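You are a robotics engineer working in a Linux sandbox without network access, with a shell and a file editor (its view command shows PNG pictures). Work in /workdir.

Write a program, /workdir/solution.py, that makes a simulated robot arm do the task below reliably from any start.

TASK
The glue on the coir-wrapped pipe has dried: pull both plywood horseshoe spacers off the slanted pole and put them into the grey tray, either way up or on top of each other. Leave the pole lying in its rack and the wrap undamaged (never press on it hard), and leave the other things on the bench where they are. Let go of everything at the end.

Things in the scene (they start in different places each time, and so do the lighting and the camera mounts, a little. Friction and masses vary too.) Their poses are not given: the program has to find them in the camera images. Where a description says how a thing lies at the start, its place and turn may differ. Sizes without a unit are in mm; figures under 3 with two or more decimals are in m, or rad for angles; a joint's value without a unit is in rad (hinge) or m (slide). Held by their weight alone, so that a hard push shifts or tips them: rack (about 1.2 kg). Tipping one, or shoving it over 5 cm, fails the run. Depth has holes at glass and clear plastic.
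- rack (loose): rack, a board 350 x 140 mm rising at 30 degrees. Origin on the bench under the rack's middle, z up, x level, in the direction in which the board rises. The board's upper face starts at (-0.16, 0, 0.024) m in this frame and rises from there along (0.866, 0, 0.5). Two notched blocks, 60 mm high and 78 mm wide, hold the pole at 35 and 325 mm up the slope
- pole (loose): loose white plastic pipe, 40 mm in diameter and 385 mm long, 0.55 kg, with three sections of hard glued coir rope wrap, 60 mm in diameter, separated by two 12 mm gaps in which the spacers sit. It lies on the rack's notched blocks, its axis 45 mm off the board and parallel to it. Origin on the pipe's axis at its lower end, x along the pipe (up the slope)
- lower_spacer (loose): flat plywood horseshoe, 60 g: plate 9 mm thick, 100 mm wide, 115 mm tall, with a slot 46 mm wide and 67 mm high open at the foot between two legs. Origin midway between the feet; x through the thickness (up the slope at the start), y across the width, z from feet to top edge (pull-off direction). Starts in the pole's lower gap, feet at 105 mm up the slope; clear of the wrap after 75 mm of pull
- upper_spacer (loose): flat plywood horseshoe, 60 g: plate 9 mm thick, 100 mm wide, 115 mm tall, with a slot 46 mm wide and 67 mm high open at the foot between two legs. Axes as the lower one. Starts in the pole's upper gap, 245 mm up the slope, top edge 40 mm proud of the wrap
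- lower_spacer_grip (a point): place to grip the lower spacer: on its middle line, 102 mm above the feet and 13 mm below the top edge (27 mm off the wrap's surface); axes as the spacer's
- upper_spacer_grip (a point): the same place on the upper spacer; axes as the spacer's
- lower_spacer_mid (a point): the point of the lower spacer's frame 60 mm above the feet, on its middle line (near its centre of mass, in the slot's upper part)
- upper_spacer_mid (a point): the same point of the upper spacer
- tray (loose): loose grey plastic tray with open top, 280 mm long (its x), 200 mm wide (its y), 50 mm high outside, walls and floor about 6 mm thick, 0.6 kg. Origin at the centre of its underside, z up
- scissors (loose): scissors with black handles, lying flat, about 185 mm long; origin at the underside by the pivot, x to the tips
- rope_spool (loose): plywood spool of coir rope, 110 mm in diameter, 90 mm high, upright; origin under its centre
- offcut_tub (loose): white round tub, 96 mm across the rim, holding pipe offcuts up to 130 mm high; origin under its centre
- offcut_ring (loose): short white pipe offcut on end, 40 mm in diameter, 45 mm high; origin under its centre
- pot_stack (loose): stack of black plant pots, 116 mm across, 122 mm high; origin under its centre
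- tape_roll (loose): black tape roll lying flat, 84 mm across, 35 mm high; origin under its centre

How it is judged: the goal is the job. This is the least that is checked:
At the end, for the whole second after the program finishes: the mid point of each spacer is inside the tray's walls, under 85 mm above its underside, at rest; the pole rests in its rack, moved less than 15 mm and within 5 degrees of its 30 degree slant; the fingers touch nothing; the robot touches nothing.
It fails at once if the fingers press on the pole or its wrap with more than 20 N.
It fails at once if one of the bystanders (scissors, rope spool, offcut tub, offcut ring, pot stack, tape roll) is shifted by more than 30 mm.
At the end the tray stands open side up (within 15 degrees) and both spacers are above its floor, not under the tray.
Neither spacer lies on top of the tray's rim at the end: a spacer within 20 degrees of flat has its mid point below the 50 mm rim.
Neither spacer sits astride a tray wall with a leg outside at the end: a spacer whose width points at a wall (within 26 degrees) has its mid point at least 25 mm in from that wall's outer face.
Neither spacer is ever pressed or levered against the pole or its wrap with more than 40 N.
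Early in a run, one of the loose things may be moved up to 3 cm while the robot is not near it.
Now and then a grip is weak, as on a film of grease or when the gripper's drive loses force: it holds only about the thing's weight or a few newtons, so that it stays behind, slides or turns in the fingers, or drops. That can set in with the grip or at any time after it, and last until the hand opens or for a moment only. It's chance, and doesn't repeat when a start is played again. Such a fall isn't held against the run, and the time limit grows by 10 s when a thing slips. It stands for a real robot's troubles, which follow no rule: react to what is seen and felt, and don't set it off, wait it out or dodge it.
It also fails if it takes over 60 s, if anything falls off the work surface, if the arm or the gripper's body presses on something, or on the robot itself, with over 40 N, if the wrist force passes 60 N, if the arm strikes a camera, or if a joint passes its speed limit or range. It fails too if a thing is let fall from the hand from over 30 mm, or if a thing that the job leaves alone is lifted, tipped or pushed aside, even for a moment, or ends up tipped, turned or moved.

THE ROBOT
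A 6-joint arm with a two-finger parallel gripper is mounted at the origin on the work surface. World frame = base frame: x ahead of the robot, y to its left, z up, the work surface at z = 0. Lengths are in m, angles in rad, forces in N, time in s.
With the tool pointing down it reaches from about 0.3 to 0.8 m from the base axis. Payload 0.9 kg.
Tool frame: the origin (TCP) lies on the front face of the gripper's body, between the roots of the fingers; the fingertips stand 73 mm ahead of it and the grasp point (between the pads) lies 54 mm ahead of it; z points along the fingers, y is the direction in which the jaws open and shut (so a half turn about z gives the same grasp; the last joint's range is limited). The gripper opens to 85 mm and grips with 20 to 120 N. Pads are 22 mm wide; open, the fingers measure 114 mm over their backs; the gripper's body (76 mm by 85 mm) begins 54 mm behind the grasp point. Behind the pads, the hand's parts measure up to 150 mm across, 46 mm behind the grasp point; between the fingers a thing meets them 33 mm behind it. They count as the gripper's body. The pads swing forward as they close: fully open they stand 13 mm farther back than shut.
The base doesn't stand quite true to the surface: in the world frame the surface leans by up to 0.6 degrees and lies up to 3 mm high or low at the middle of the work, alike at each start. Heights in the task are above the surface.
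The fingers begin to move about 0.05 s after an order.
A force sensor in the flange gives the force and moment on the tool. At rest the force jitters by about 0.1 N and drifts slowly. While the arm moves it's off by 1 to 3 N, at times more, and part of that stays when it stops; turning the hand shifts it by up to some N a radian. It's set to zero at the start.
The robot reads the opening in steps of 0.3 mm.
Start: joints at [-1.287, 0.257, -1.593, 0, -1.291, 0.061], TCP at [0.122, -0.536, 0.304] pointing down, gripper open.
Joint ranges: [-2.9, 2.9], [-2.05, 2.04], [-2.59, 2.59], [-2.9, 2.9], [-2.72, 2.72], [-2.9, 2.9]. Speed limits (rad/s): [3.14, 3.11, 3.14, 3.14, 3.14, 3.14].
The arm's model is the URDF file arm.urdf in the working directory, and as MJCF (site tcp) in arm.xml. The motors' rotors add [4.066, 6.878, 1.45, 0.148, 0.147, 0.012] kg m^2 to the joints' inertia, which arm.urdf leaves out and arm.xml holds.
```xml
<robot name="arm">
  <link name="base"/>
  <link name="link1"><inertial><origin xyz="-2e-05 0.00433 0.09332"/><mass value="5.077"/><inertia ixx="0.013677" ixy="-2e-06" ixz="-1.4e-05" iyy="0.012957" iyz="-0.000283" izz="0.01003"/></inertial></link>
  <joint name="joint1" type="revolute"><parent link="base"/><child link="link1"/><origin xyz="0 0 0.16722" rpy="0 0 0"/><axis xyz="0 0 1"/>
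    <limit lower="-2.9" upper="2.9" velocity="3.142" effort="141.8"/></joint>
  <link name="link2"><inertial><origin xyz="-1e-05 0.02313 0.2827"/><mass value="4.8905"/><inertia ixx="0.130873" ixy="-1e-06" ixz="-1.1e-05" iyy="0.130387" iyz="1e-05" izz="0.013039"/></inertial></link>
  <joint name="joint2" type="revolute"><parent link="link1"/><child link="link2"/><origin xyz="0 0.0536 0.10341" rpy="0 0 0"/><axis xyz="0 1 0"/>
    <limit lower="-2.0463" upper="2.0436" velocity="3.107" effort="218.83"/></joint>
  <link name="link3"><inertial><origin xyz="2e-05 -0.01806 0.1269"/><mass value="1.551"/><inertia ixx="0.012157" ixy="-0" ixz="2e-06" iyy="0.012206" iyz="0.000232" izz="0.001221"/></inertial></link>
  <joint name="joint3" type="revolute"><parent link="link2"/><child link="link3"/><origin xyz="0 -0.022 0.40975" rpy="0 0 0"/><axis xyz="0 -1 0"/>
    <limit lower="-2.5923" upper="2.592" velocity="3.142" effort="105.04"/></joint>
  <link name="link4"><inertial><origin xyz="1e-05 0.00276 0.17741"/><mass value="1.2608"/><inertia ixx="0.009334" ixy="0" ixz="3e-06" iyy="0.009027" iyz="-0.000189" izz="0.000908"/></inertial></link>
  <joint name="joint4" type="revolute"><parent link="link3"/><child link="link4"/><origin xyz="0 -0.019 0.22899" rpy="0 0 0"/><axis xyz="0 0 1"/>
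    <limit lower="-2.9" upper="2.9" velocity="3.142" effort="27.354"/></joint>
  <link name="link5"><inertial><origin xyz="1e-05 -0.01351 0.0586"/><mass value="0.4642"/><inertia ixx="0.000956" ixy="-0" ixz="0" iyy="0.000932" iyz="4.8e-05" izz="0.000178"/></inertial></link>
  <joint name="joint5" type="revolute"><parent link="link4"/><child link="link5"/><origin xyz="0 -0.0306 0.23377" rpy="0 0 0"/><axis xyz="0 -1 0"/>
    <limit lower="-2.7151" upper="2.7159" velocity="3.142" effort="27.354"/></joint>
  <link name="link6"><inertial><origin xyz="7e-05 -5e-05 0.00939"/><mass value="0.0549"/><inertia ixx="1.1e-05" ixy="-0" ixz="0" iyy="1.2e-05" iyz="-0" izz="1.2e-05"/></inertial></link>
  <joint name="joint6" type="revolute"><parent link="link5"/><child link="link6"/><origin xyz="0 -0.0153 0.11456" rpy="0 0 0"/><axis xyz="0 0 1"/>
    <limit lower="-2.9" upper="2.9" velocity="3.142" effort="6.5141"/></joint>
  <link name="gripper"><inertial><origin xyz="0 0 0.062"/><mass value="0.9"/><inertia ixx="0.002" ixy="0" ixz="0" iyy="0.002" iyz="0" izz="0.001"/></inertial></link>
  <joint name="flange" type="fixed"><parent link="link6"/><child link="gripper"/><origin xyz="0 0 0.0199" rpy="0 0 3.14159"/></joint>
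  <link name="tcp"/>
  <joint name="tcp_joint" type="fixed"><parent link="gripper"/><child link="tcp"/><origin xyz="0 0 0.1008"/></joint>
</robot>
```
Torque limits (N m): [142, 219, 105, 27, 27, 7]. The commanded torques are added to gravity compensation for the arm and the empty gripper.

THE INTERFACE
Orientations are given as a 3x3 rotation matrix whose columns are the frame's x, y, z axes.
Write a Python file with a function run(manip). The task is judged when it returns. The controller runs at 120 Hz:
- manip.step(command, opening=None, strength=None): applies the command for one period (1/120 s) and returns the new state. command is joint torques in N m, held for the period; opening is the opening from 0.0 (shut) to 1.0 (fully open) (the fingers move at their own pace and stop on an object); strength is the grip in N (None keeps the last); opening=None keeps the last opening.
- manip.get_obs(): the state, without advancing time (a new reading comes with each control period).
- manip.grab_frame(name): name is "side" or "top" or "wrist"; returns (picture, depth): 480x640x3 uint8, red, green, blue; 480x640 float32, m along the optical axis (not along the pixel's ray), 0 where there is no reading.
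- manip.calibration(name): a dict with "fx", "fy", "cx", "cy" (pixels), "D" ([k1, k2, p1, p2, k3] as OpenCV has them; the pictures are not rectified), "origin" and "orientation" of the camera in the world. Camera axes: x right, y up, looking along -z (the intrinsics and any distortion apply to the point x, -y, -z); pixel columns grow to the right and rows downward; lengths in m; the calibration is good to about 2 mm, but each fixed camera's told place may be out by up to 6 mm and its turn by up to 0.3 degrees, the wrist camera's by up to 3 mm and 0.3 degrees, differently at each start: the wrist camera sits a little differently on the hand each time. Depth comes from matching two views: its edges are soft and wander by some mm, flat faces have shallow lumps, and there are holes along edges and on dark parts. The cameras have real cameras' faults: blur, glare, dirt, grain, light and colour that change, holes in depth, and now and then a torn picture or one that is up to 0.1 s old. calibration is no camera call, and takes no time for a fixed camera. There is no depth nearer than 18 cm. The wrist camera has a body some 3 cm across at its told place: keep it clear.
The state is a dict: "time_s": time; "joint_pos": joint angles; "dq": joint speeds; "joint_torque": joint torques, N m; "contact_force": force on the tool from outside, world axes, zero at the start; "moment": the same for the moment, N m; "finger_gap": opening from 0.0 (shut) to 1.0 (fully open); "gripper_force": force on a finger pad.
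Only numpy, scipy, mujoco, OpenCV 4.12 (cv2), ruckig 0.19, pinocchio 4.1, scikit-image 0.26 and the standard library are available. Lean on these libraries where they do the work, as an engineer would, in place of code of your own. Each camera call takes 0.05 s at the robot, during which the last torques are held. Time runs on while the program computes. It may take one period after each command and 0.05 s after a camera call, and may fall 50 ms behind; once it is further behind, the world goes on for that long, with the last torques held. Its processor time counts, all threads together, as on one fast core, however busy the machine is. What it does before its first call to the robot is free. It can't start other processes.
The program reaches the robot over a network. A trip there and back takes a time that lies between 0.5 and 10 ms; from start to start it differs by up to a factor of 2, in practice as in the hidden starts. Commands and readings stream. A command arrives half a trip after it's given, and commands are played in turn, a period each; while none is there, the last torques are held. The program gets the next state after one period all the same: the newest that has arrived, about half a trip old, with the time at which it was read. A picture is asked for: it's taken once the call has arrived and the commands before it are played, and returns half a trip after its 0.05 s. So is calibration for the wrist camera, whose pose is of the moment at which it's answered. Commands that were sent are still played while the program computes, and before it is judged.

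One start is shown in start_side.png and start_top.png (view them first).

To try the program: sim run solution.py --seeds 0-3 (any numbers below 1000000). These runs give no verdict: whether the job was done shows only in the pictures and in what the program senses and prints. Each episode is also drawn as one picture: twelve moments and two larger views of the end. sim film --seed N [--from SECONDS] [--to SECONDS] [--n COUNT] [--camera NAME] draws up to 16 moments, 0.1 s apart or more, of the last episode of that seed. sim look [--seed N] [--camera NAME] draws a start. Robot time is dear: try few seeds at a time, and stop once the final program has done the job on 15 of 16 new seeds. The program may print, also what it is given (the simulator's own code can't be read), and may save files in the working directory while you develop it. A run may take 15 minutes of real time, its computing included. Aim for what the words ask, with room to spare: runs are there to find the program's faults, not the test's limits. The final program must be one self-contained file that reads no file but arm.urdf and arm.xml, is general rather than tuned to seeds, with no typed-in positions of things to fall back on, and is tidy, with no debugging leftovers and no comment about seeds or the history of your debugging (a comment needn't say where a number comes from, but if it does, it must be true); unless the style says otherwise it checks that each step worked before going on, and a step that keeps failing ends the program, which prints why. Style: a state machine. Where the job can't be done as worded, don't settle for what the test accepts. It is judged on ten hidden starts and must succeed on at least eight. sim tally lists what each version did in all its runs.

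View /workdir/start_side.png

View /workdir/start_top.png

```bash
cd /workdir; ls -la; cat arm.xml; sim --help; nproc; python -V
```

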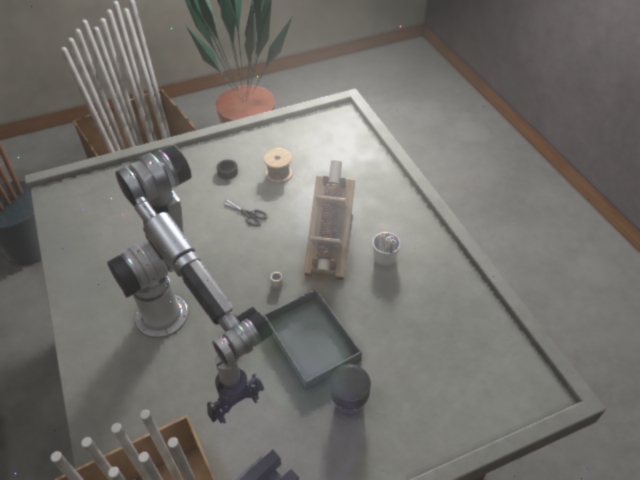

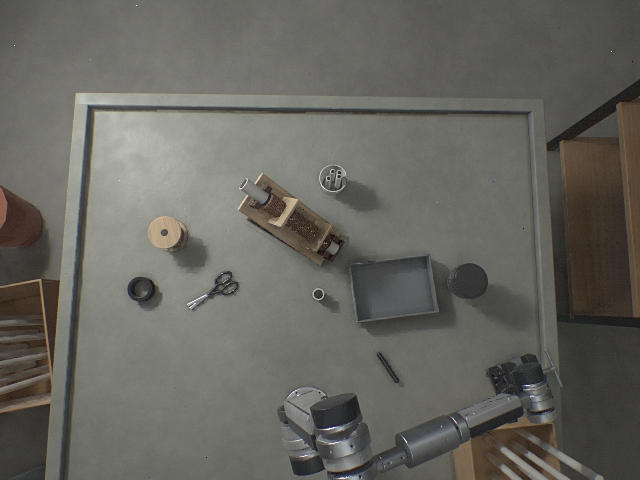

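```text
total 716
drwxr-xr-x  3 agent agent   4096 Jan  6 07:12 .
drwxr-xr-x 23 root  root    4096 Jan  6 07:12 ..
-rw-r--r--  1 agent agent   3042 Jan  1  1970 arm.urdf
-rw-r--r--  1 agent agent   2078 Jan  1  1970 arm.xml
drwxr-xr-x  2 agent agent   4096 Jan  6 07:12 pics
-rw-r--r--  1 agent agent 297209 Jan  1  1970 start_side.png
-rw-r--r--  1 agent agent 411502 Jan  1  1970 start_top.png
<mujoco model="arm">
  <compiler angle="radian" eulerseq="XYZ"/>
  <worldbody>
    <body name="link1" pos="0 0 0.16722" euler="0 0 0">
      <joint name="joint1" axis="0 0 1" range="-2.9 2.9" armature="4.07"/>
      <inertial pos="-2e-05 0.00433 0.09332" mass="5.077" fullinertia="0.013677 0.012957 0.01003 -2e-06 -1.4e-05 -0.000283"/>
      <body name="link2" pos="0 0.0536 0.10341" euler="0 0 0">
        <joint name="joint2" axis="0 1 0" range="-2.0463 2.0436" armature="6.88"/>
        <inertial pos="-1e-05 0.02313 0.2827" mass="4.8905" fullinertia="0.130873 0.130387 0.013039 -1e-06 -1.1e-05 1e-05"/>
        <body name="link3" pos="0 -0.022 0.40975" euler="0 0 0">
          <joint name="joint3" axis="0 -1 0" range="-2.5923 2.592" armature="1.45"/>
          <inertial pos="2e-05 -0.01806 0.1269" mass="1.551" fullinertia="0.012157 0.012206 0.001221 -0 2e-06 0.000232"/>
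          <body name="link4" pos="0 -0.019 0.22899" euler="0 0 0">
            <joint name="joint4" axis="0 0 1" range="-2.9 2.9" armature="0.148"/>
            <inertial pos="1e-05 0.00276 0.17741" mass="1.2608" fullinertia="0.009334 0.009027 0.000908 0 3e-06 -0.000189"/>
            <body name="link5" pos="0 -0.0306 0.23377" euler="0 0 0">
              <joint name="joint5" axis="0 -1 0" range="-2.7151 2.7159" armature="0.147"/>
              <inertial pos="1e-05 -0.01351 0.0586" mass="0.4642" fullinertia="0.000956 0.000932 0.000178 -0 0 4.8e-05"/>
              <body name="link6" pos="0 -0.0153 0.11456" euler="0 0 0">
                <joint name="joint6" axis="0 0 1" range="-2.9 2.9" armature="0.0121"/>
                <inertial pos="7e-05 -5e-05 0.00939" mass="0.0549" fullinertia="1.1e-05 1.2e-05 1.2e-05 -0 0 -0"/>
                <body name="gripper" pos="0 0 0.0199" euler="0 0 3.14159">
                  <inertial pos="0 0 0.062" mass="0.9" diaginertia="0.002 0.002 0.001"/>
                  <site name="tcp" pos="0 0 0.1008"/>
                </body>
              </body>
            </body>
          </body>
        </body>
      </body>
    </body>
  </worldbody>
</mujoco>usage: sim [-h] {run,look,film,tally} ...

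positional arguments:
  {run,look,film,tally}

options:
  -h, --help            show this help message and exit
4
Python 3.13.15
```

```bash
cd /workdir; for c in run look film tally; do sim $c --help; done; ls pics; for s in 1 2 3 4 5 6; do sim look --seed $s --camera top; done; sim look --seed 1 --camera wrist; sim tally
```

```text
usage: sim run [-h] [--seeds SEEDS] [--film] program

positional arguments:
  program

options:
  -h, --help     show this help message and exit
  --seeds SEEDS
  --film
usage: sim look [-h] [--seed SEED] [--camera CAMERA]

options:
  -h, --help       show this help message and exit
  --seed SEED
  --camera CAMERA
usage: sim film [-h] [--seed SEED] [--from START] [--to STOP] [--n N]
                [--camera CAMERA]

options:
  -h, --help       show this help message and exit
  --seed SEED
  --from START
  --to STOP
  --n N
  --camera CAMERA
usage: sim tally [-h] [program]

positional arguments:
  program

options:
  -h, --help  show this help message and exit
picture: /workdir/pics/look_1.png
picture: /workdir/pics/look_2.png
picture: /workdir/pics/look_3.png
picture: /workdir/pics/look_4.png
picture: /workdir/pics/look_5.png
picture: /workdir/pics/look_6.png
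picture: /workdir/pics/look_7.png
no runs yet
```

```bash
cd /workdir; python -c "
import cv2,numpy as np
im=[cv2.imread(f'pics/look_{i}.png') for i in range(1,7)]
print([i.shape for i in im])
cv2.imwrite('m.png',np.vstack([np.hstack(im[:3]),np.hstack(im[3:])]))"
```

View /workdir/m.png

View /workdir/pics/look_7.png

```text
[(480, 640, 3), (480, 640, 3), (480, 640, 3), (480, 640, 3), (480, 640, 3), (480, 640, 3)]
```

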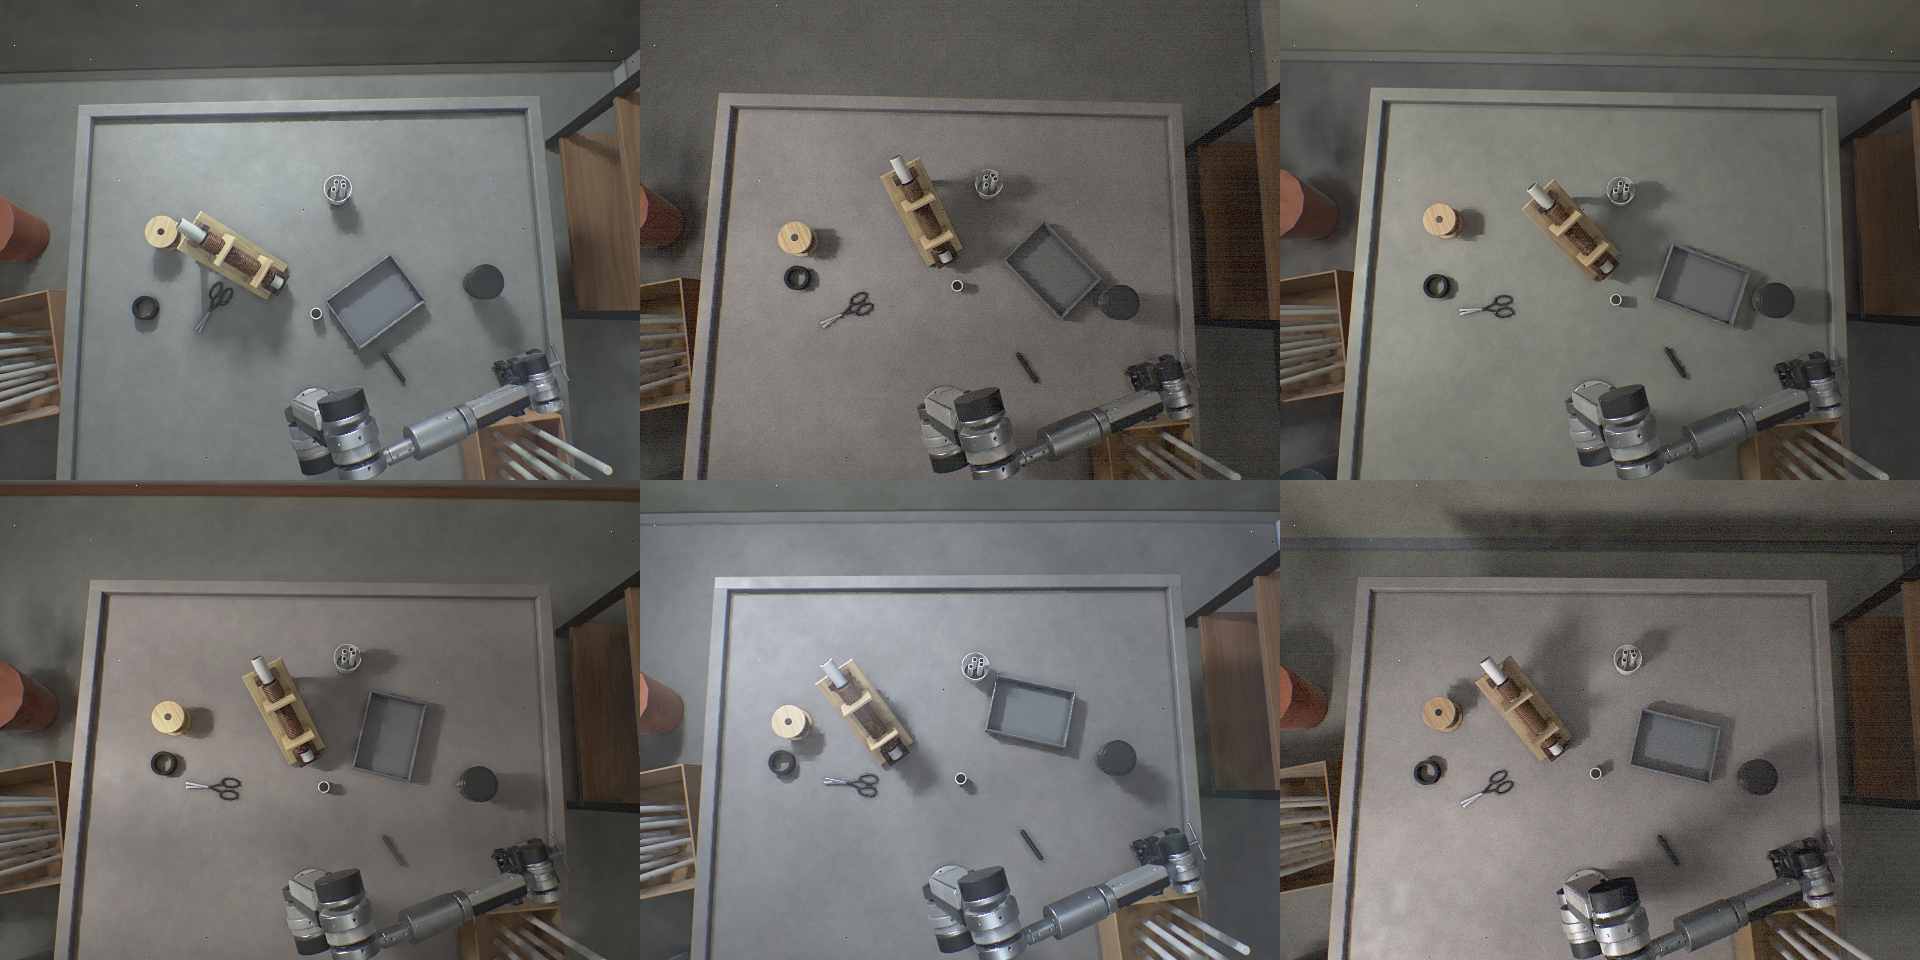

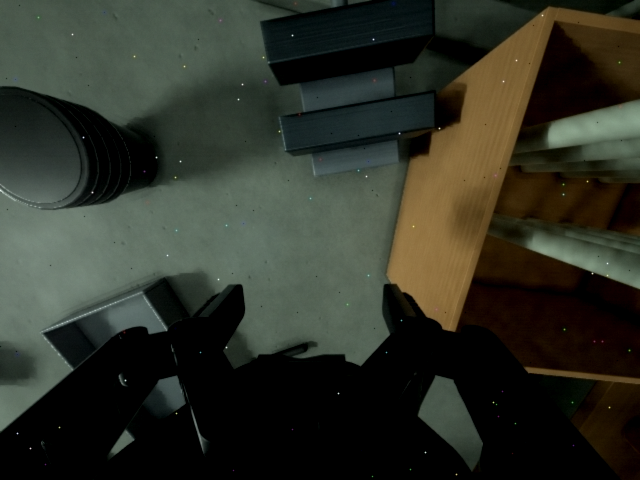

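```bash
cd /workdir; mkdir -p data dev; cat > dev/cap.py <<'E'
import numpy as np, pickle, os, glob
def run(manip):
    d={'obs':manip.get_obs()}
    for n in ['top','side','wrist']:
        d[n]=[manip.grab_frame(n) for _ in range(3 if n!='wrist' else 1)]
        d['cal_'+n]=manip.calibration(n)
    d['obs2']=manip.step(np.zeros(6))
    k=len(glob.glob('/workdir/data/cap_*'))
    pickle.dump(d,open(f'/workdir/data/cap_{k}.pk','wb'))
    print(k,os.getcwd())
    if k==0: print({a:b for a,b in d.items() if a.startswith(('cal','obs'))})
E
time sim run dev/cap.py --seeds 0-5; ls data
```

```text
seed 0: ran (1.67 s)
  peaks (forces smoothed over 0.04 s; joint_speed as a share of its limit): {'wrist_N': 0.02, 'joint_speed': 0.0}
  printed:
    3 /workdir
seed 1: ran (1.67 s)
  peaks (forces smoothed over 0.04 s; joint_speed as a share of its limit): {'wrist_N': 0.02, 'joint_speed': 0.0}
  printed:
    1 /workdir
seed 2: ran (1.67 s)
  peaks (forces smoothed over 0.04 s; joint_speed as a share of its limit): {'wrist_N': 0.02, 'joint_speed': 0.0}
  printed:
    2 /workdir
seed 3: ran (1.67 s)
  peaks (forces smoothed over 0.04 s; joint_speed as a share of its limit): {'wrist_N': 0.02, 'joint_speed': 0.0}
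  printed:
    0 /workdir
    {'obs': {'time_s': 0.0, 'joint_pos': array([-1.28740052e+00,  2.57655102e-01, -1.59395779e+00,  6.83284990e-05,
           -1.29109454e+00,  6.05998090e-02]), 'dq': array([-0.00141022,  0.00153421,  0.00028201,  0.00163667, -0.00059117,
           -0.00157454]), 'joint_torque': array([ 7.50513594e-02, -2.07561749e+01,  1.28213257e+01, -5.66580255e-01,
           -9.60567483e-03, -1.65863175e-03]), 'contact_force': array([0., 0., 0.]), 'moment': array([-0.00879174,  0.00137703,  0.00670217]), 'gripper_force': 0.0, 'finger_gap': 1.0000936768149882}, 'cal_top': {'fx': 463.7066666666666, 'fy': 463.8733333333333, 'cx': 321.42, 'cy': 239.59333333333333, 'D': array([ 8.700e-03, -5.664e-02, -3.500e-04,  8.000e-05,  3.764e-02]), 'origin': array([ 0.36344695, -0.01611951,  1.63295949]), 'orientation': array([[ 2.32544965e-02,  9.91991924e-01, -1.24142061e-01],
           [-9.99727544e-01,  2.33249164e-02, -8.86339330e-04],
           [ 2.01636173e-03,  1.24128849e-01,  9.92264059e-01]])}, 'cal_side': {'fx': 606.2666666666667, 'fy': 605.7466666666667, 'cx': 319.56666666666666, 'cy': 234.35333333333332, 'D': array([0., 0., 0., 0., 0.]), 'origin': array([ 0.03844828, -1.19208578,  1.68074618]), 'orientation': array([[ 0.91574078,  0.30337922, -0.26340058],
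           [-0.40162562,  0.70878534, -0.5799312 ],
           [ 0.0107554 ,  0.63685507,  0.77090851]])}, 'cal_wrist': {'fx': 232.45601317957164, 'fy': 232.36902800658982, 'cx': 328.91021416803954, 'cy': 244.18138385502473, 'D': array([0., 0., 0., 0., 0.]), 'origin': array([ 0.12863798, -0.60669003,  0.3729478 ]), 'orientation': array([[-9.75466543e-01,  2.11769175e-01,  6.01568020e-02],
           [-2.20147277e-01, -9.37783667e-01, -2.68508791e-01],
           [-4.47818611e-04, -2.75164698e-01,  9.61396998e-01]])}, 'obs2': {'time_s': 0.375, 'joint_pos': array([-1.28739845e+00,  2.57655675e-01, -1.59395883e+00,  6.61142468e-05,
           -1.29109586e+00,  6.06010580e-02]), 'dq': array([ 5.88097369e-04,  2.57133552e-03,  2.36859336e-03,  7.55654902e-04,
           -3.30067405e-03,  3.64195286e-05]), 'joint_torque': array([ 6.79616849e-02, -2.07979010e+01,  1.28333711e+01, -5.41926388e-01,
           -2.13550331e-02, -1.63075159e-03]), 'contact_force': array([-0.00212046, -0.03848429,  0.02961812]), 'moment': array([ 0.00411027, -0.00640255, -0.01285751]), 'gripper_force': 0.0, 'finger_gap': 1.0000936768149882}}
seed 4: ran (1.67 s)
  peaks (forces smoothed over 0.04 s; joint_speed as a share of its limit): {'wrist_N': 0.02, 'joint_speed': 0.0}
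  printed:
    4 /workdir
seed 5: ran (1.67 s)
  peaks (forces smoothed over 0.04 s; joint_speed as a share of its limit): {'wrist_N': 0.02, 'joint_speed': 0.0}
  printed:
    5 /workdir
seed 0 drawn, picture: /workdir/pics/film_6_0.png
seed 1 drawn, picture: /workdir/pics/film_6_1.png
seed 2 drawn, picture: /workdir/pics/film_6_2.png
seed 3 drawn, picture: /workdir/pics/film_6_3.png
seed 4 drawn, picture: /workdir/pics/film_6_4.png
seed 5 drawn, picture: /workdir/pics/film_6_5.png
6 run
cap_0.pk
cap_1.pk
cap_2.pk
cap_3.pk
cap_4.pk
cap_5.pk

real	0m15.164s
user	0m0.032s
sys	0m0.004s
```

```bash
cd /workdir; cat > dev/u.py <<'E'
import numpy as np, cv2, pickle, mujoco
def cloud(depth,c):
    K=np.array([[c['fx'],0,c['cx']],[0,c['fy'],c['cy']],[0,0,1]])
    u,v=np.meshgrid(np.arange(640.),np.arange(480.))
    n=cv2.undistortPoints(np.stack([u,v],-1).reshape(-1,1,2),K,np.array(c['D'])).reshape(480,640,2)
    P=np.stack([n[...,0]*depth,-n[...,1]*depth,-depth],-1)
    return P@np.array(c['orientation']).T+c['origin']
def hcol(z,lo,hi,ok):
    im=cv2.applyColorMap(np.clip((z-lo)/(hi-lo)*255,0,255).astype(np.uint8),cv2.COLORMAP_TURBO); im[~ok]=0; return im
E
python -c "
import sys;sys.path.insert(0,'dev')
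from u import *
rows=[]
for k in [0,2]:
  d=pickle.load(open(f'data/cap_{k}.pk','rb'))
  im,z=d['top'][0]; P=cloud(z,d['cal_top'])
  s=np.s_[130:370,120:520]
  a=cv2.resize(im[s][...,::-1],None,fx=2.4,fy=2.4,interpolation=cv2.INTER_CUBIC); b=cv2.resize(hcol(P[...,2],-.02,.2,z>0)[s],None,fx=2.4,fy=2.4,interpolation=0)
  rows.append(np.hstack([a,b]))
  print(P[120:160,380:480,2].mean(),P[120:160,380:480,2].std(),np.std(z[120:160,380:480]-d['top'][1][1][120:160,380:480]))
  print(P[[110,110,470,470],[95,525,75,540]])
cv2.imwrite('m.png',np.vstack(rows))
m=mujoco.MjModel.from_xml_path('arm.xml');D=mujoco.MjData(m)
for k in range(6):
  d=pickle.load(open(f'data/cap_{k}.pk','rb'))
  D.qpos[:]=d['obs']['joint_pos'];mujoco.mj_forward(m,D);R=D.site_xmat[0].reshape(3,3);c=d['cal_wrist']
  print(R.T@(c['origin']-D.site_xpos[0]),(R.T@c['orientation']).round(3).tolist(),c['fx'])
print(R)
im,z=d['wrist'][0];P=cloud(z,c);im2,z2=d['side'][0]
cv2.imwrite('m2.png',np.vstack([np.hstack([im[...,::-1],hcol(P[...,2],-.02,.2,z>0)]),np.hstack([im2[...,::-1],hcol(cloud(z2,d['cal_side'])[...,2],-.02,.2,z2>0)])]))
"
```

View /workdir/m.png

View /workdir/m2.png

```text
0.009435626365747986 0.10929288268782995 0.160376
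[[ 1.01957305  0.8184563   0.02136117]
 [ 1.05936337 -0.74620224  0.01550974]
 [-0.22996374  0.79280684  0.00328497]
 [-0.06357701 -0.59032779  0.38405835]]
0.018462300594716687 0.1538565930276493 0.22016637
[[ 1.06091515  0.7975797  -0.00167607]
 [ 1.08619332 -0.78319084  0.03617168]
 [-0.18605892  0.75879731 -0.00178897]
 [-0.14124571 -0.73719881  0.10768397]]
[ 0.07025193  0.00860531 -0.06968439] [[-0.001, 0.962, 0.274], [1.0, 0.001, 0.001], [0.0, 0.274, -0.962]] 232.45601317957164
[ 0.07025124  0.00860527 -0.06968351] [[-0.001, 0.962, 0.274], [1.0, 0.001, 0.001], [0.0, 0.274, -0.962]] 232.45601317957164
[ 0.07025293  0.00860296 -0.06967982] [[-0.001, 0.962, 0.274], [1.0, 0.001, 0.001], [0.0, 0.274, -0.962]] 232.45601317957164
[ 0.07025071  0.00860559 -0.06968258] [[-0.001, 0.962, 0.274], [1.0, 0.001, 0.001], [0.0, 0.274, -0.962]] 232.45601317957164
[ 0.07025033  0.00860724 -0.06968345] [[-0.001, 0.962, 0.274], [1.0, 0.001, 0.001], [0.0, 0.274, -0.962]] 232.45601317957164
[ 0.07025302  0.00860219 -0.06967978] [[-0.001, 0.962, 0.274], [1.0, 0.001, 0.001], [0.0, 0.274, -0.962]] 232.45601317957164
[[ 2.20945042e-01 -9.75286227e-01 -2.51334199e-04]
 [-9.75285622e-01 -2.20945185e-01  1.08708155e-03]
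 [-1.11574674e-03  4.93735267e-06 -9.99999378e-01]]
```

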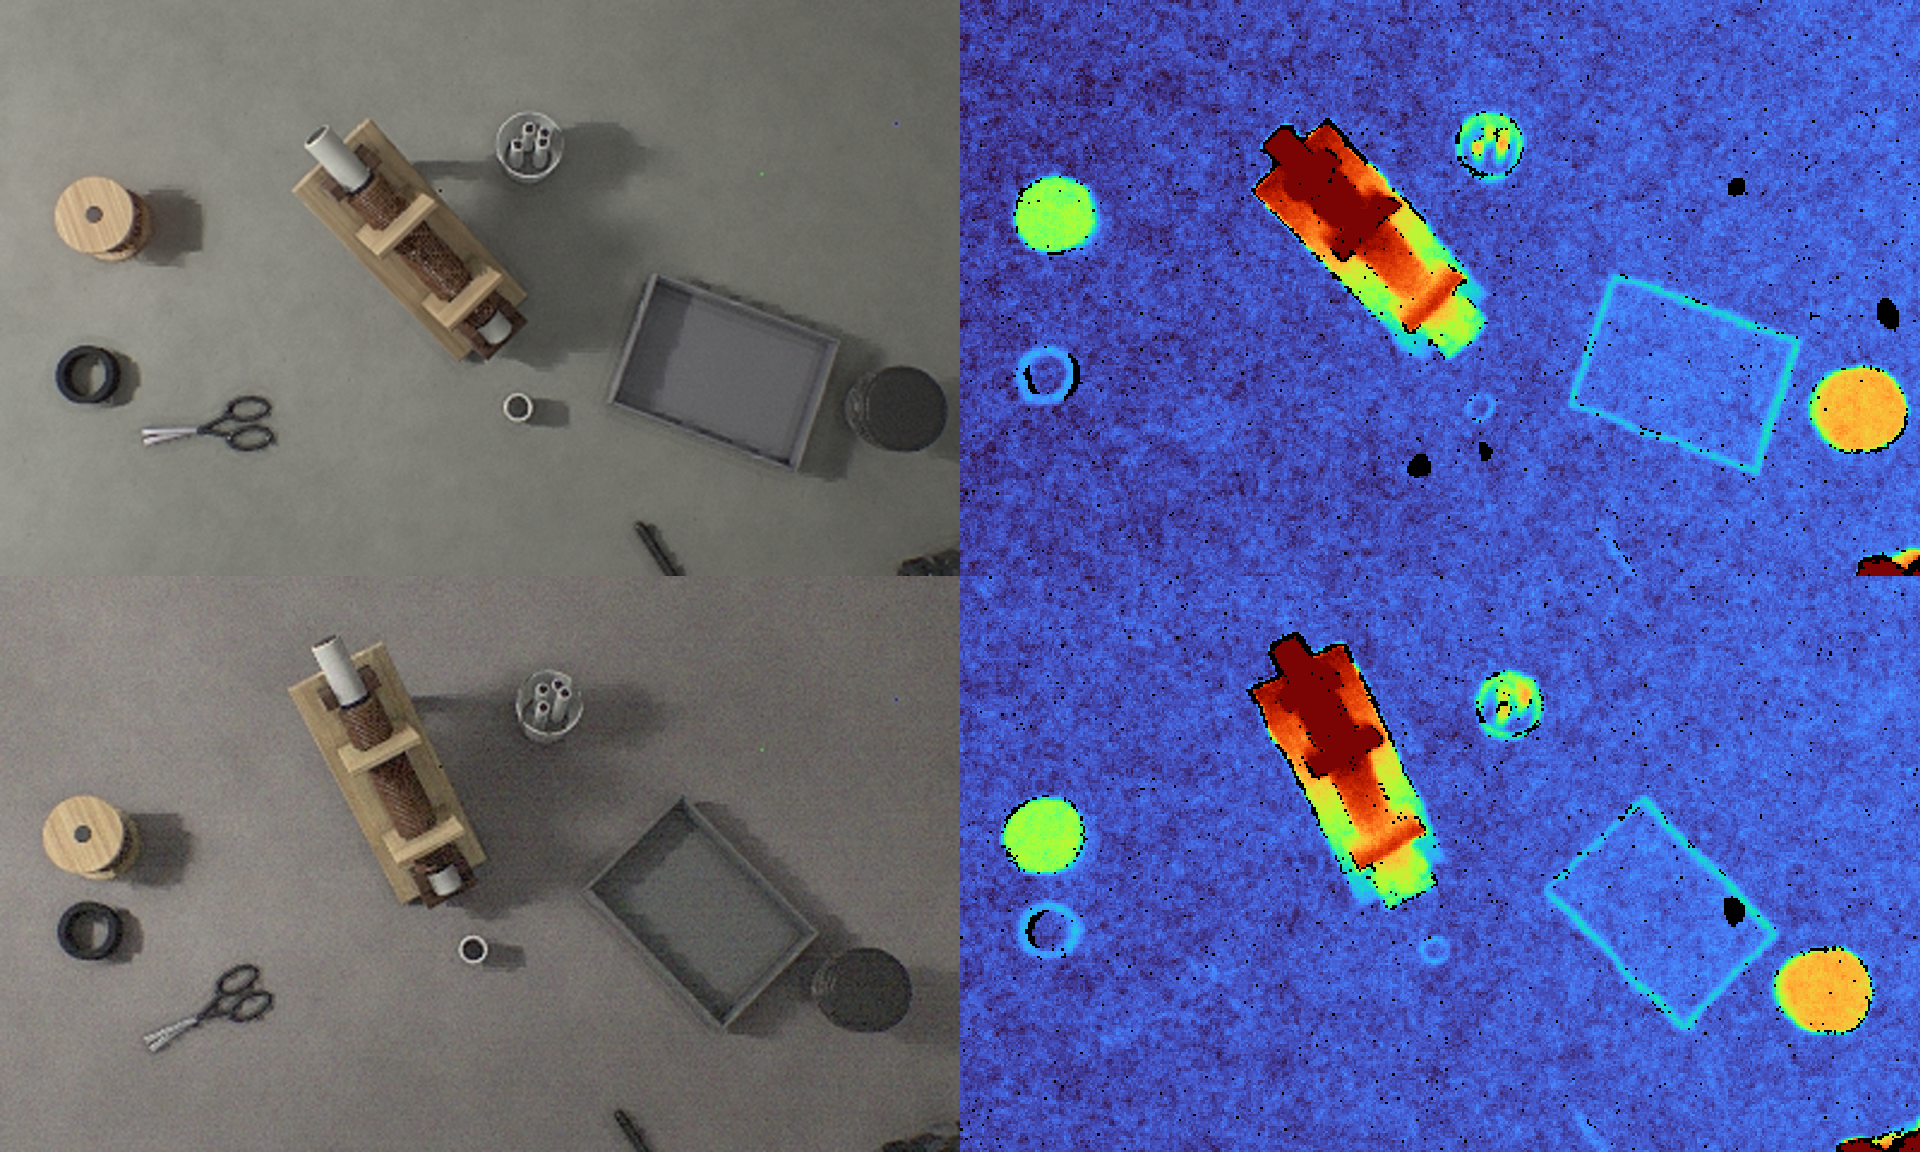

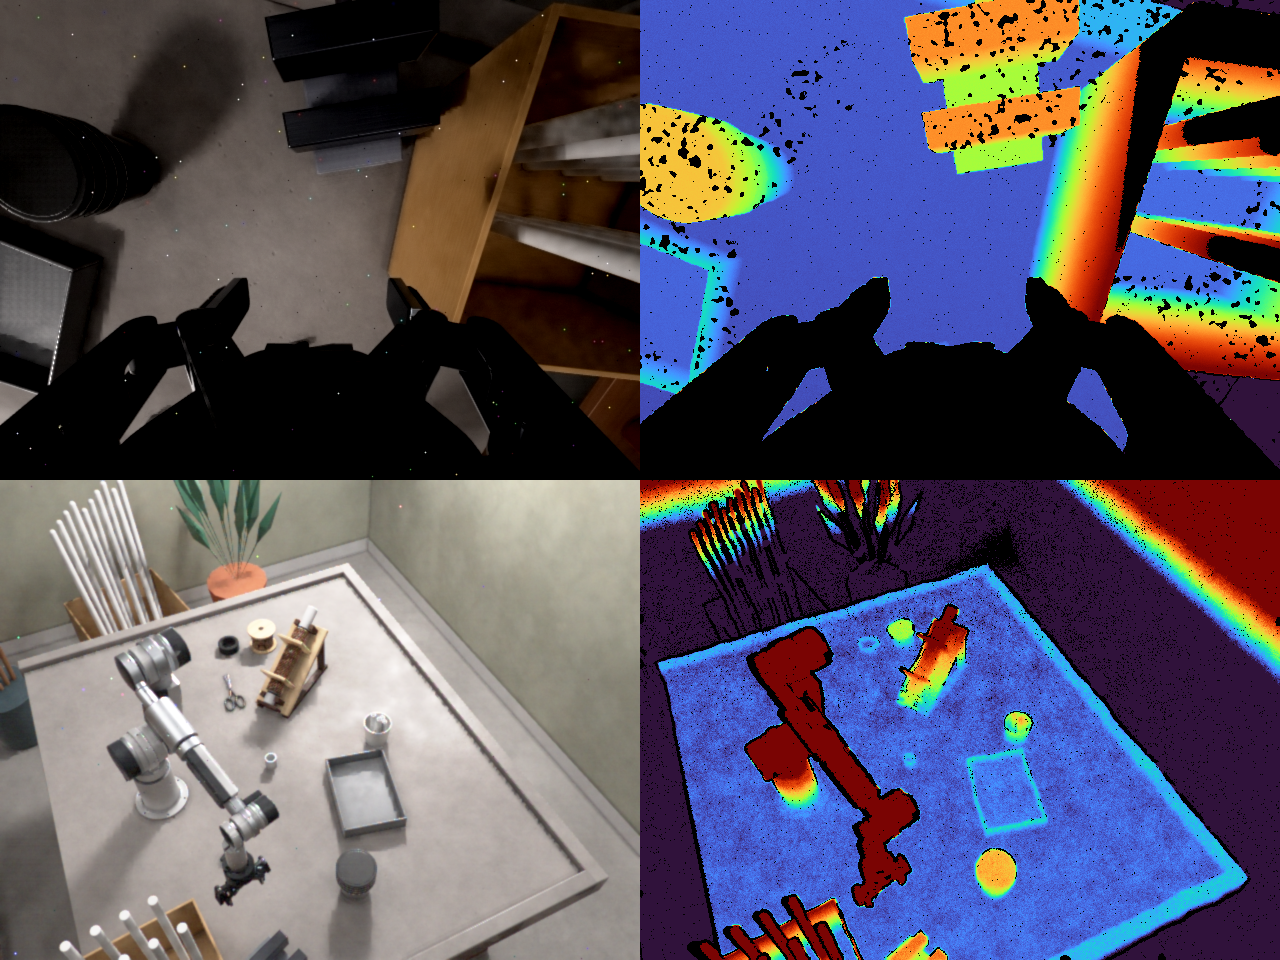

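```bash
cd /workdir; cat > dev/base.py <<'E'
import numpy as np, cv2, mujoco
from scipy import ndimage, optimize
from scipy.spatial.transform import Rotation
DT=1/120
SL=np.radians(30)
def rays(c):
    K=np.array([[c['fx'],0,c['cx']],[0,c['fy'],c['cy']],[0,0,1]])
    u,v=np.meshgrid(np.arange(640.),np.arange(480.))
    n=cv2.undistortPoints(np.stack([u,v],-1).reshape(-1,1,2),K,np.array(c['D'])).reshape(480,640,2)
    return np.dstack([n[...,0],-n[...,1],-np.ones((480,640))]).astype(np.float32)
def coarse(frames,c):
    z=np.sort(np.array([f[1] for f in frames]),0); z=np.where(z[0]>0,z[1],z[2])
    P=(rays(c)*z[...,None])@np.array(c['orientation']).T+c['origin']
    P=P[(z>0)&(P[...,0]>.2)&(P[...,0]<1.0)&(abs(P[...,1])<.7)&(P[...,2]<.34)]
    A=np.c_[P[:,:2],np.ones(len(P))]; k=abs(P[:,2])<.02
    for _ in range(3):
        w=np.linalg.lstsq(A[k],P[k,2],rcond=None)[0]; h=P[:,2]-A@w; k=abs(h)<.008
    res=.004
    ij=((P[:,:2]-[.2,-.7])/res).astype(int); H=np.full((201,351),-1,np.float32); np.maximum.at(H,(ij[:,0],ij[:,1]),h)
    H=np.where(H<-.5,cv2.dilate(H,np.ones((3,3))),H)
    lab,n=ndimage.label(H>.035); big=np.bincount(lab[H>.15],minlength=n+1)[1:].argmax()+1
    Q=np.c_[P[:,:2],h][(lab[ij[:,0],ij[:,1]]==big)&(h>.035)]
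    rect=cv2.minAreaRect(Q[:,:2].astype(np.float32)); e=np.linalg.svd(Q[:,:2]-Q[:,:2].mean(0),full_matrices=False)[2][0]
    if np.corrcoef(Q[:,:2]@e,Q[:,2])[0,1]<0:e=-e
    rack=(*rect[0],np.arctan2(e[1],e[0]))
    E=np.clip(H,0,.04)*(H<.07); best=(-9,)
    g=np.arange(-48,49)*res; X,Y=np.meshgrid(g,g,indexing='ij')
    for a in np.radians(np.arange(0,180,3)):
        d=np.maximum(abs(X*np.cos(a)+Y*np.sin(a))-.137,abs(-X*np.sin(a)+Y*np.cos(a))-.097)
        r=(abs(d)<.005)*1.; o=((abs(d)>.01)&(abs(d)<.02))*1.
        S=cv2.filter2D(E.astype(np.float32),-1,(r/r.sum()-o/o.sum()).astype(np.float32)); i,j=np.unravel_index(S.argmax(),S.shape)
        best=max(best,(S[i,j],.2+(i+.5)*res,-.7+(j+.5)*res,a))
    return w,rack,best
class Arm:
    def __init__(s):
        s.m=mujoco.MjModel.from_xml_path('arm.xml'); s.m.opt.gravity[:]=0; s.d=mujoco.MjData(s.m); s.J=np.zeros((6,6))
    def fk(s,q):
        s.d.qpos[:]=q; mujoco.mj_kinematics(s.m,s.d); return s.d.site_xpos[0].copy(),s.d.site_xmat[0].reshape(3,3).copy()
    def jac(s):
        mujoco.mj_comPos(s.m,s.d); mujoco.mj_jacSite(s.m,s.d,s.J[:3],s.J[3:],0); return s.J
    def ik(s,p,R,q,n=60):
        q=q.copy()
        for _ in range(n):
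            a,B=s.fk(q); e=np.r_[p-a,cv2.Rodrigues(R@B.T)[0].ravel()]
            if abs(e).max()<1e-6: break
            J=s.jac(); dq=J.T@np.linalg.solve(J@J.T+1e-5*np.eye(6),e); q+=dq*min(1,.3/abs(dq).max())
        return q
    def idyn(s,q,v,a):
        s.d.qpos[:]=q;s.d.qvel[:]=v;s.d.qacc[:]=a;mujoco.mj_inverse(s.m,s.d);return s.d.qfrc_inverse.copy()
E
cat dev/base.py > dev/cap2.py; cat >> dev/cap2.py <<'E'
import pickle,glob
def run(manip):
    A=Arm(); A.m.opt.disableflags|=mujoco.mjtDisableBit.mjDSBL_CONSTRAINT
    S={'o':manip.get_obs(),'I':np.zeros(6)}; S['q']=S['o']['joint_pos'].copy(); log=[]; D={}
    def tick(q,v,a,op=None):
        o=S['o']; e=q-o['joint_pos']; S['I']+=e*DT
        tau=A.idyn(o['joint_pos'],v,a+400*e+34*(v-o['dq'])+1500*S['I'])
        S['o']=manip.step(tau,op); S['q']=q
        log.append(np.r_[o['time_s'],q,v,a,o['joint_pos'],o['dq'],tau,o['contact_force'],o['finger_gap'],o['gripper_force'],o['joint_torque']])
    def mv(q1,T,op=None,hold=.4):
        q0=S['q'].copy(); d=q1-q0; n=int(T/DT)
        for i in range(1,n+1):
            t=i/n; tick(q0+d*(10*t**3-15*t**4+6*t**5),d*(30*t*t-60*t**3+30*t**4)/T,d*(60*t-180*t*t+120*t**3)/T/T,op)
        for i in range(int(hold/DT)): tick(q1,0*d,0*d,op)
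    def snap(name):
        D[name]=dict(f=[manip.grab_frame('wrist') for _ in range(2)],c=manip.calibration('wrist'),o=manip.get_obs())
    D['top']=[manip.grab_frame('top') for _ in range(3)]; D['cal_top']=manip.calibration('top')
    w,rack,tray=coarse(D['top'],D['cal_top']); print(w,rack,tray); D['coarse']=w,rack,tray
    a=rack[2]; ex=np.array([np.cos(a),np.sin(a),0]); ez=np.array([0,0,1.]); u=ex*np.cos(SL)+ez*np.sin(SL); n=ez*np.cos(SL)-ex*np.sin(SL)
    o=np.array([rack[0],rack[1],0])-.15*ex+.024*ez
    R=np.c_[np.cross(u,-n),u,-n]
    q0=S['q'].copy()
    qa=A.ik(np.array([tray[1]-.03,tray[2],.33]),A.fk(q0+[.9,0,0,0,0,0])[1],q0+[.9,0,0,0,0,0]); print(qa)
    mv(qa,1.4); snap('tray')
    qs=qa+[.7,0,0,0,0,0]
    qb=A.ik(o+.175*u+.29*n,R,qs); print(qb, A.ik(o+.175*u+.29*n,R*[-1,-1,1],qs)); mv(qb,1.5); snap('rack')
    qc=A.ik(o+.245*u+.235*n,R,qb); print(qc); mv(qc,.8,.5); snap('up')
    qc=A.ik(o+.105*u+.235*n,R,qb); print(qc); mv(qc,.8,.5); snap('low')
    mv(qc,.1,0.,.7); snap('shut')
    D['log']=np.array(log)
    pickle.dump(D,open(f'/workdir/data/mv_{int(rack[0]*1000)}.pk','wb'))
E
cd /workdir; python -c "
import sys;sys.path.insert(0,'dev')
from base import *;import pickle,time
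A=Arm()
for k in range(6):
  d=pickle.load(open(f'data/cap_{k}.pk','rb'));t=time.time();w,rack,tray=coarse(d['top'],d['cal_top']);print(np.round(w,4),np.round(rack,3),np.round(tray,3),time.time()-t)
  a=rack[2]; ex=np.array([np.cos(a),np.sin(a),0]); ez=np.array([0,0,1.]); u=ex*np.cos(SL)+ez*np.sin(SL); n=ez*np.cos(SL)-ex*np.sin(SL)
  o=np.array([rack[0],rack[1],0])-.15*ex+.024*ez
  R=np.c_[np.cross(u,-n),u,-n];qs=d['obs']['joint_pos']+[1.5,0,0,0,0,0]
  for s,h in [(.175,.29),(.105,.156),(.245,.156)]:print(A.ik(o+s*u+h*n,R,qs).round(2),A.ik(o+s*u+h*n,R*[-1,-1,1],qs).round(2),(o+s*u+h*n).round(2))
"
```

```text
[-0.0026 -0.0099  0.0013] [0.589 0.084 0.809] [ 0.027  0.418 -0.362  1.257] 0.28535032272338867
[-0.19 -0.07 -1.84  0.49 -1.12 -2.73] [-0.19 -0.07 -1.84  0.49 -1.12  0.42] [ 0.49 -0.02  0.36]
[-0.18  0.1  -2.01  0.61 -0.82 -2.94] [-0.18  0.1  -2.01  0.61 -0.82  0.2 ] [ 0.49 -0.02  0.21]
[ 0.03  0.18 -1.76  0.48 -0.87 -2.6 ] [ 0.03  0.18 -1.76  0.48 -0.87  0.54] [0.58 0.07 0.28]
[-0.0037 -0.0015 -0.0009] [0.562 0.334 1.139] [ 0.025  0.37  -0.202  2.147] 0.25260066986083984
[ 0.27  0.03 -1.74  0.45 -1.05 -2.6 ] [ 0.27  0.03 -1.74  0.45 -1.05  0.54] [0.5  0.2  0.36]
[ 0.28  0.2  -1.91  0.58 -0.77 -2.8 ] [ 0.28  0.2  -1.91  0.58 -0.77  0.34] [0.5  0.21 0.21]
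[ 0.45  0.3  -1.62  0.44 -0.85 -2.49] [ 0.45  0.3  -1.62  0.44 -0.85  0.65] [0.56 0.32 0.28]
[ 0.0014 -0.0064  0.0005] [0.691 0.096 0.494] [ 0.026  0.494 -0.358  0.785] 0.25681591033935547
[ 0.01  0.03 -1.76  0.3  -0.9  -2.19] [ 0.01  0.03 -1.76  0.3  -0.9   0.95] [0.57 0.03 0.36]
[ 0.01  0.2  -1.92  0.43 -0.59 -2.36] [ 0.01  0.2  -1.92  0.43 -0.59  0.78] [0.57 0.03 0.21]
[ 0.11  0.36 -1.56  0.28 -0.75 -2.11] [ 0.11  0.36 -1.56  0.28 -0.75  1.03] [0.68 0.09 0.28]
[-0.0028 -0.0051  0.0024] [0.625 0.21  0.466] [ 0.026  0.442 -0.31   1.047] 0.2751762866973877
[ 0.31 -0.12 -1.92  0.1  -0.82 -1.77] [ 0.31 -0.12 -1.92  0.1  -0.82  1.37] [0.5  0.15 0.36]
[ 0.31  0.07 -2.09  0.17 -0.47 -1.85] [ 0.31  0.07 -2.09  0.17 -0.47  1.29] [0.5  0.15 0.21]
[ 0.35  0.25 -1.72  0.09 -0.66 -1.75] [ 0.35  0.25 -1.72  0.09 -0.66  1.4 ] [0.61 0.2  0.28]
[-0.0034 -0.0068 -0.0015] [0.612 0.109 0.501] [ 0.025  0.538 -0.258  2.932] 0.2523970603942871
[ 0.04 -0.17 -1.95  0.29 -0.91 -2.16] [ 0.04 -0.17 -1.95  0.29 -0.91  0.98] [0.49 0.04 0.36]
[ 0.04  0.02 -2.12  0.43 -0.57 -2.34] [ 0.04  0.02 -2.12  0.43 -0.57  0.8 ] [0.49 0.04 0.21]
[ 0.15  0.18 -1.78  0.27 -0.7  -2.08] [ 0.15  0.18 -1.78  0.27 -0.7   1.06] [0.6  0.1  0.28]
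[-0.0016 -0.0061 -0.0077] [0.612 0.295 0.62 ] [ 0.026  0.606 -0.278  1.361] 0.2603187561035156
[ 0.42 -0.06 -1.87  0.13 -0.83 -1.83] [ 0.42 -0.06 -1.87  0.13 -0.83  1.31] [0.49 0.21 0.36]
[ 0.42  0.12 -2.04  0.21 -0.48 -1.93] [ 0.42  0.12 -2.04  0.21 -0.48  1.21] [0.5  0.22 0.21]
[ 0.47  0.3  -1.66  0.12 -0.67 -1.8 ] [ 0.47  0.3  -1.66  0.12 -0.67  1.34] [0.6  0.29 0.28]
```

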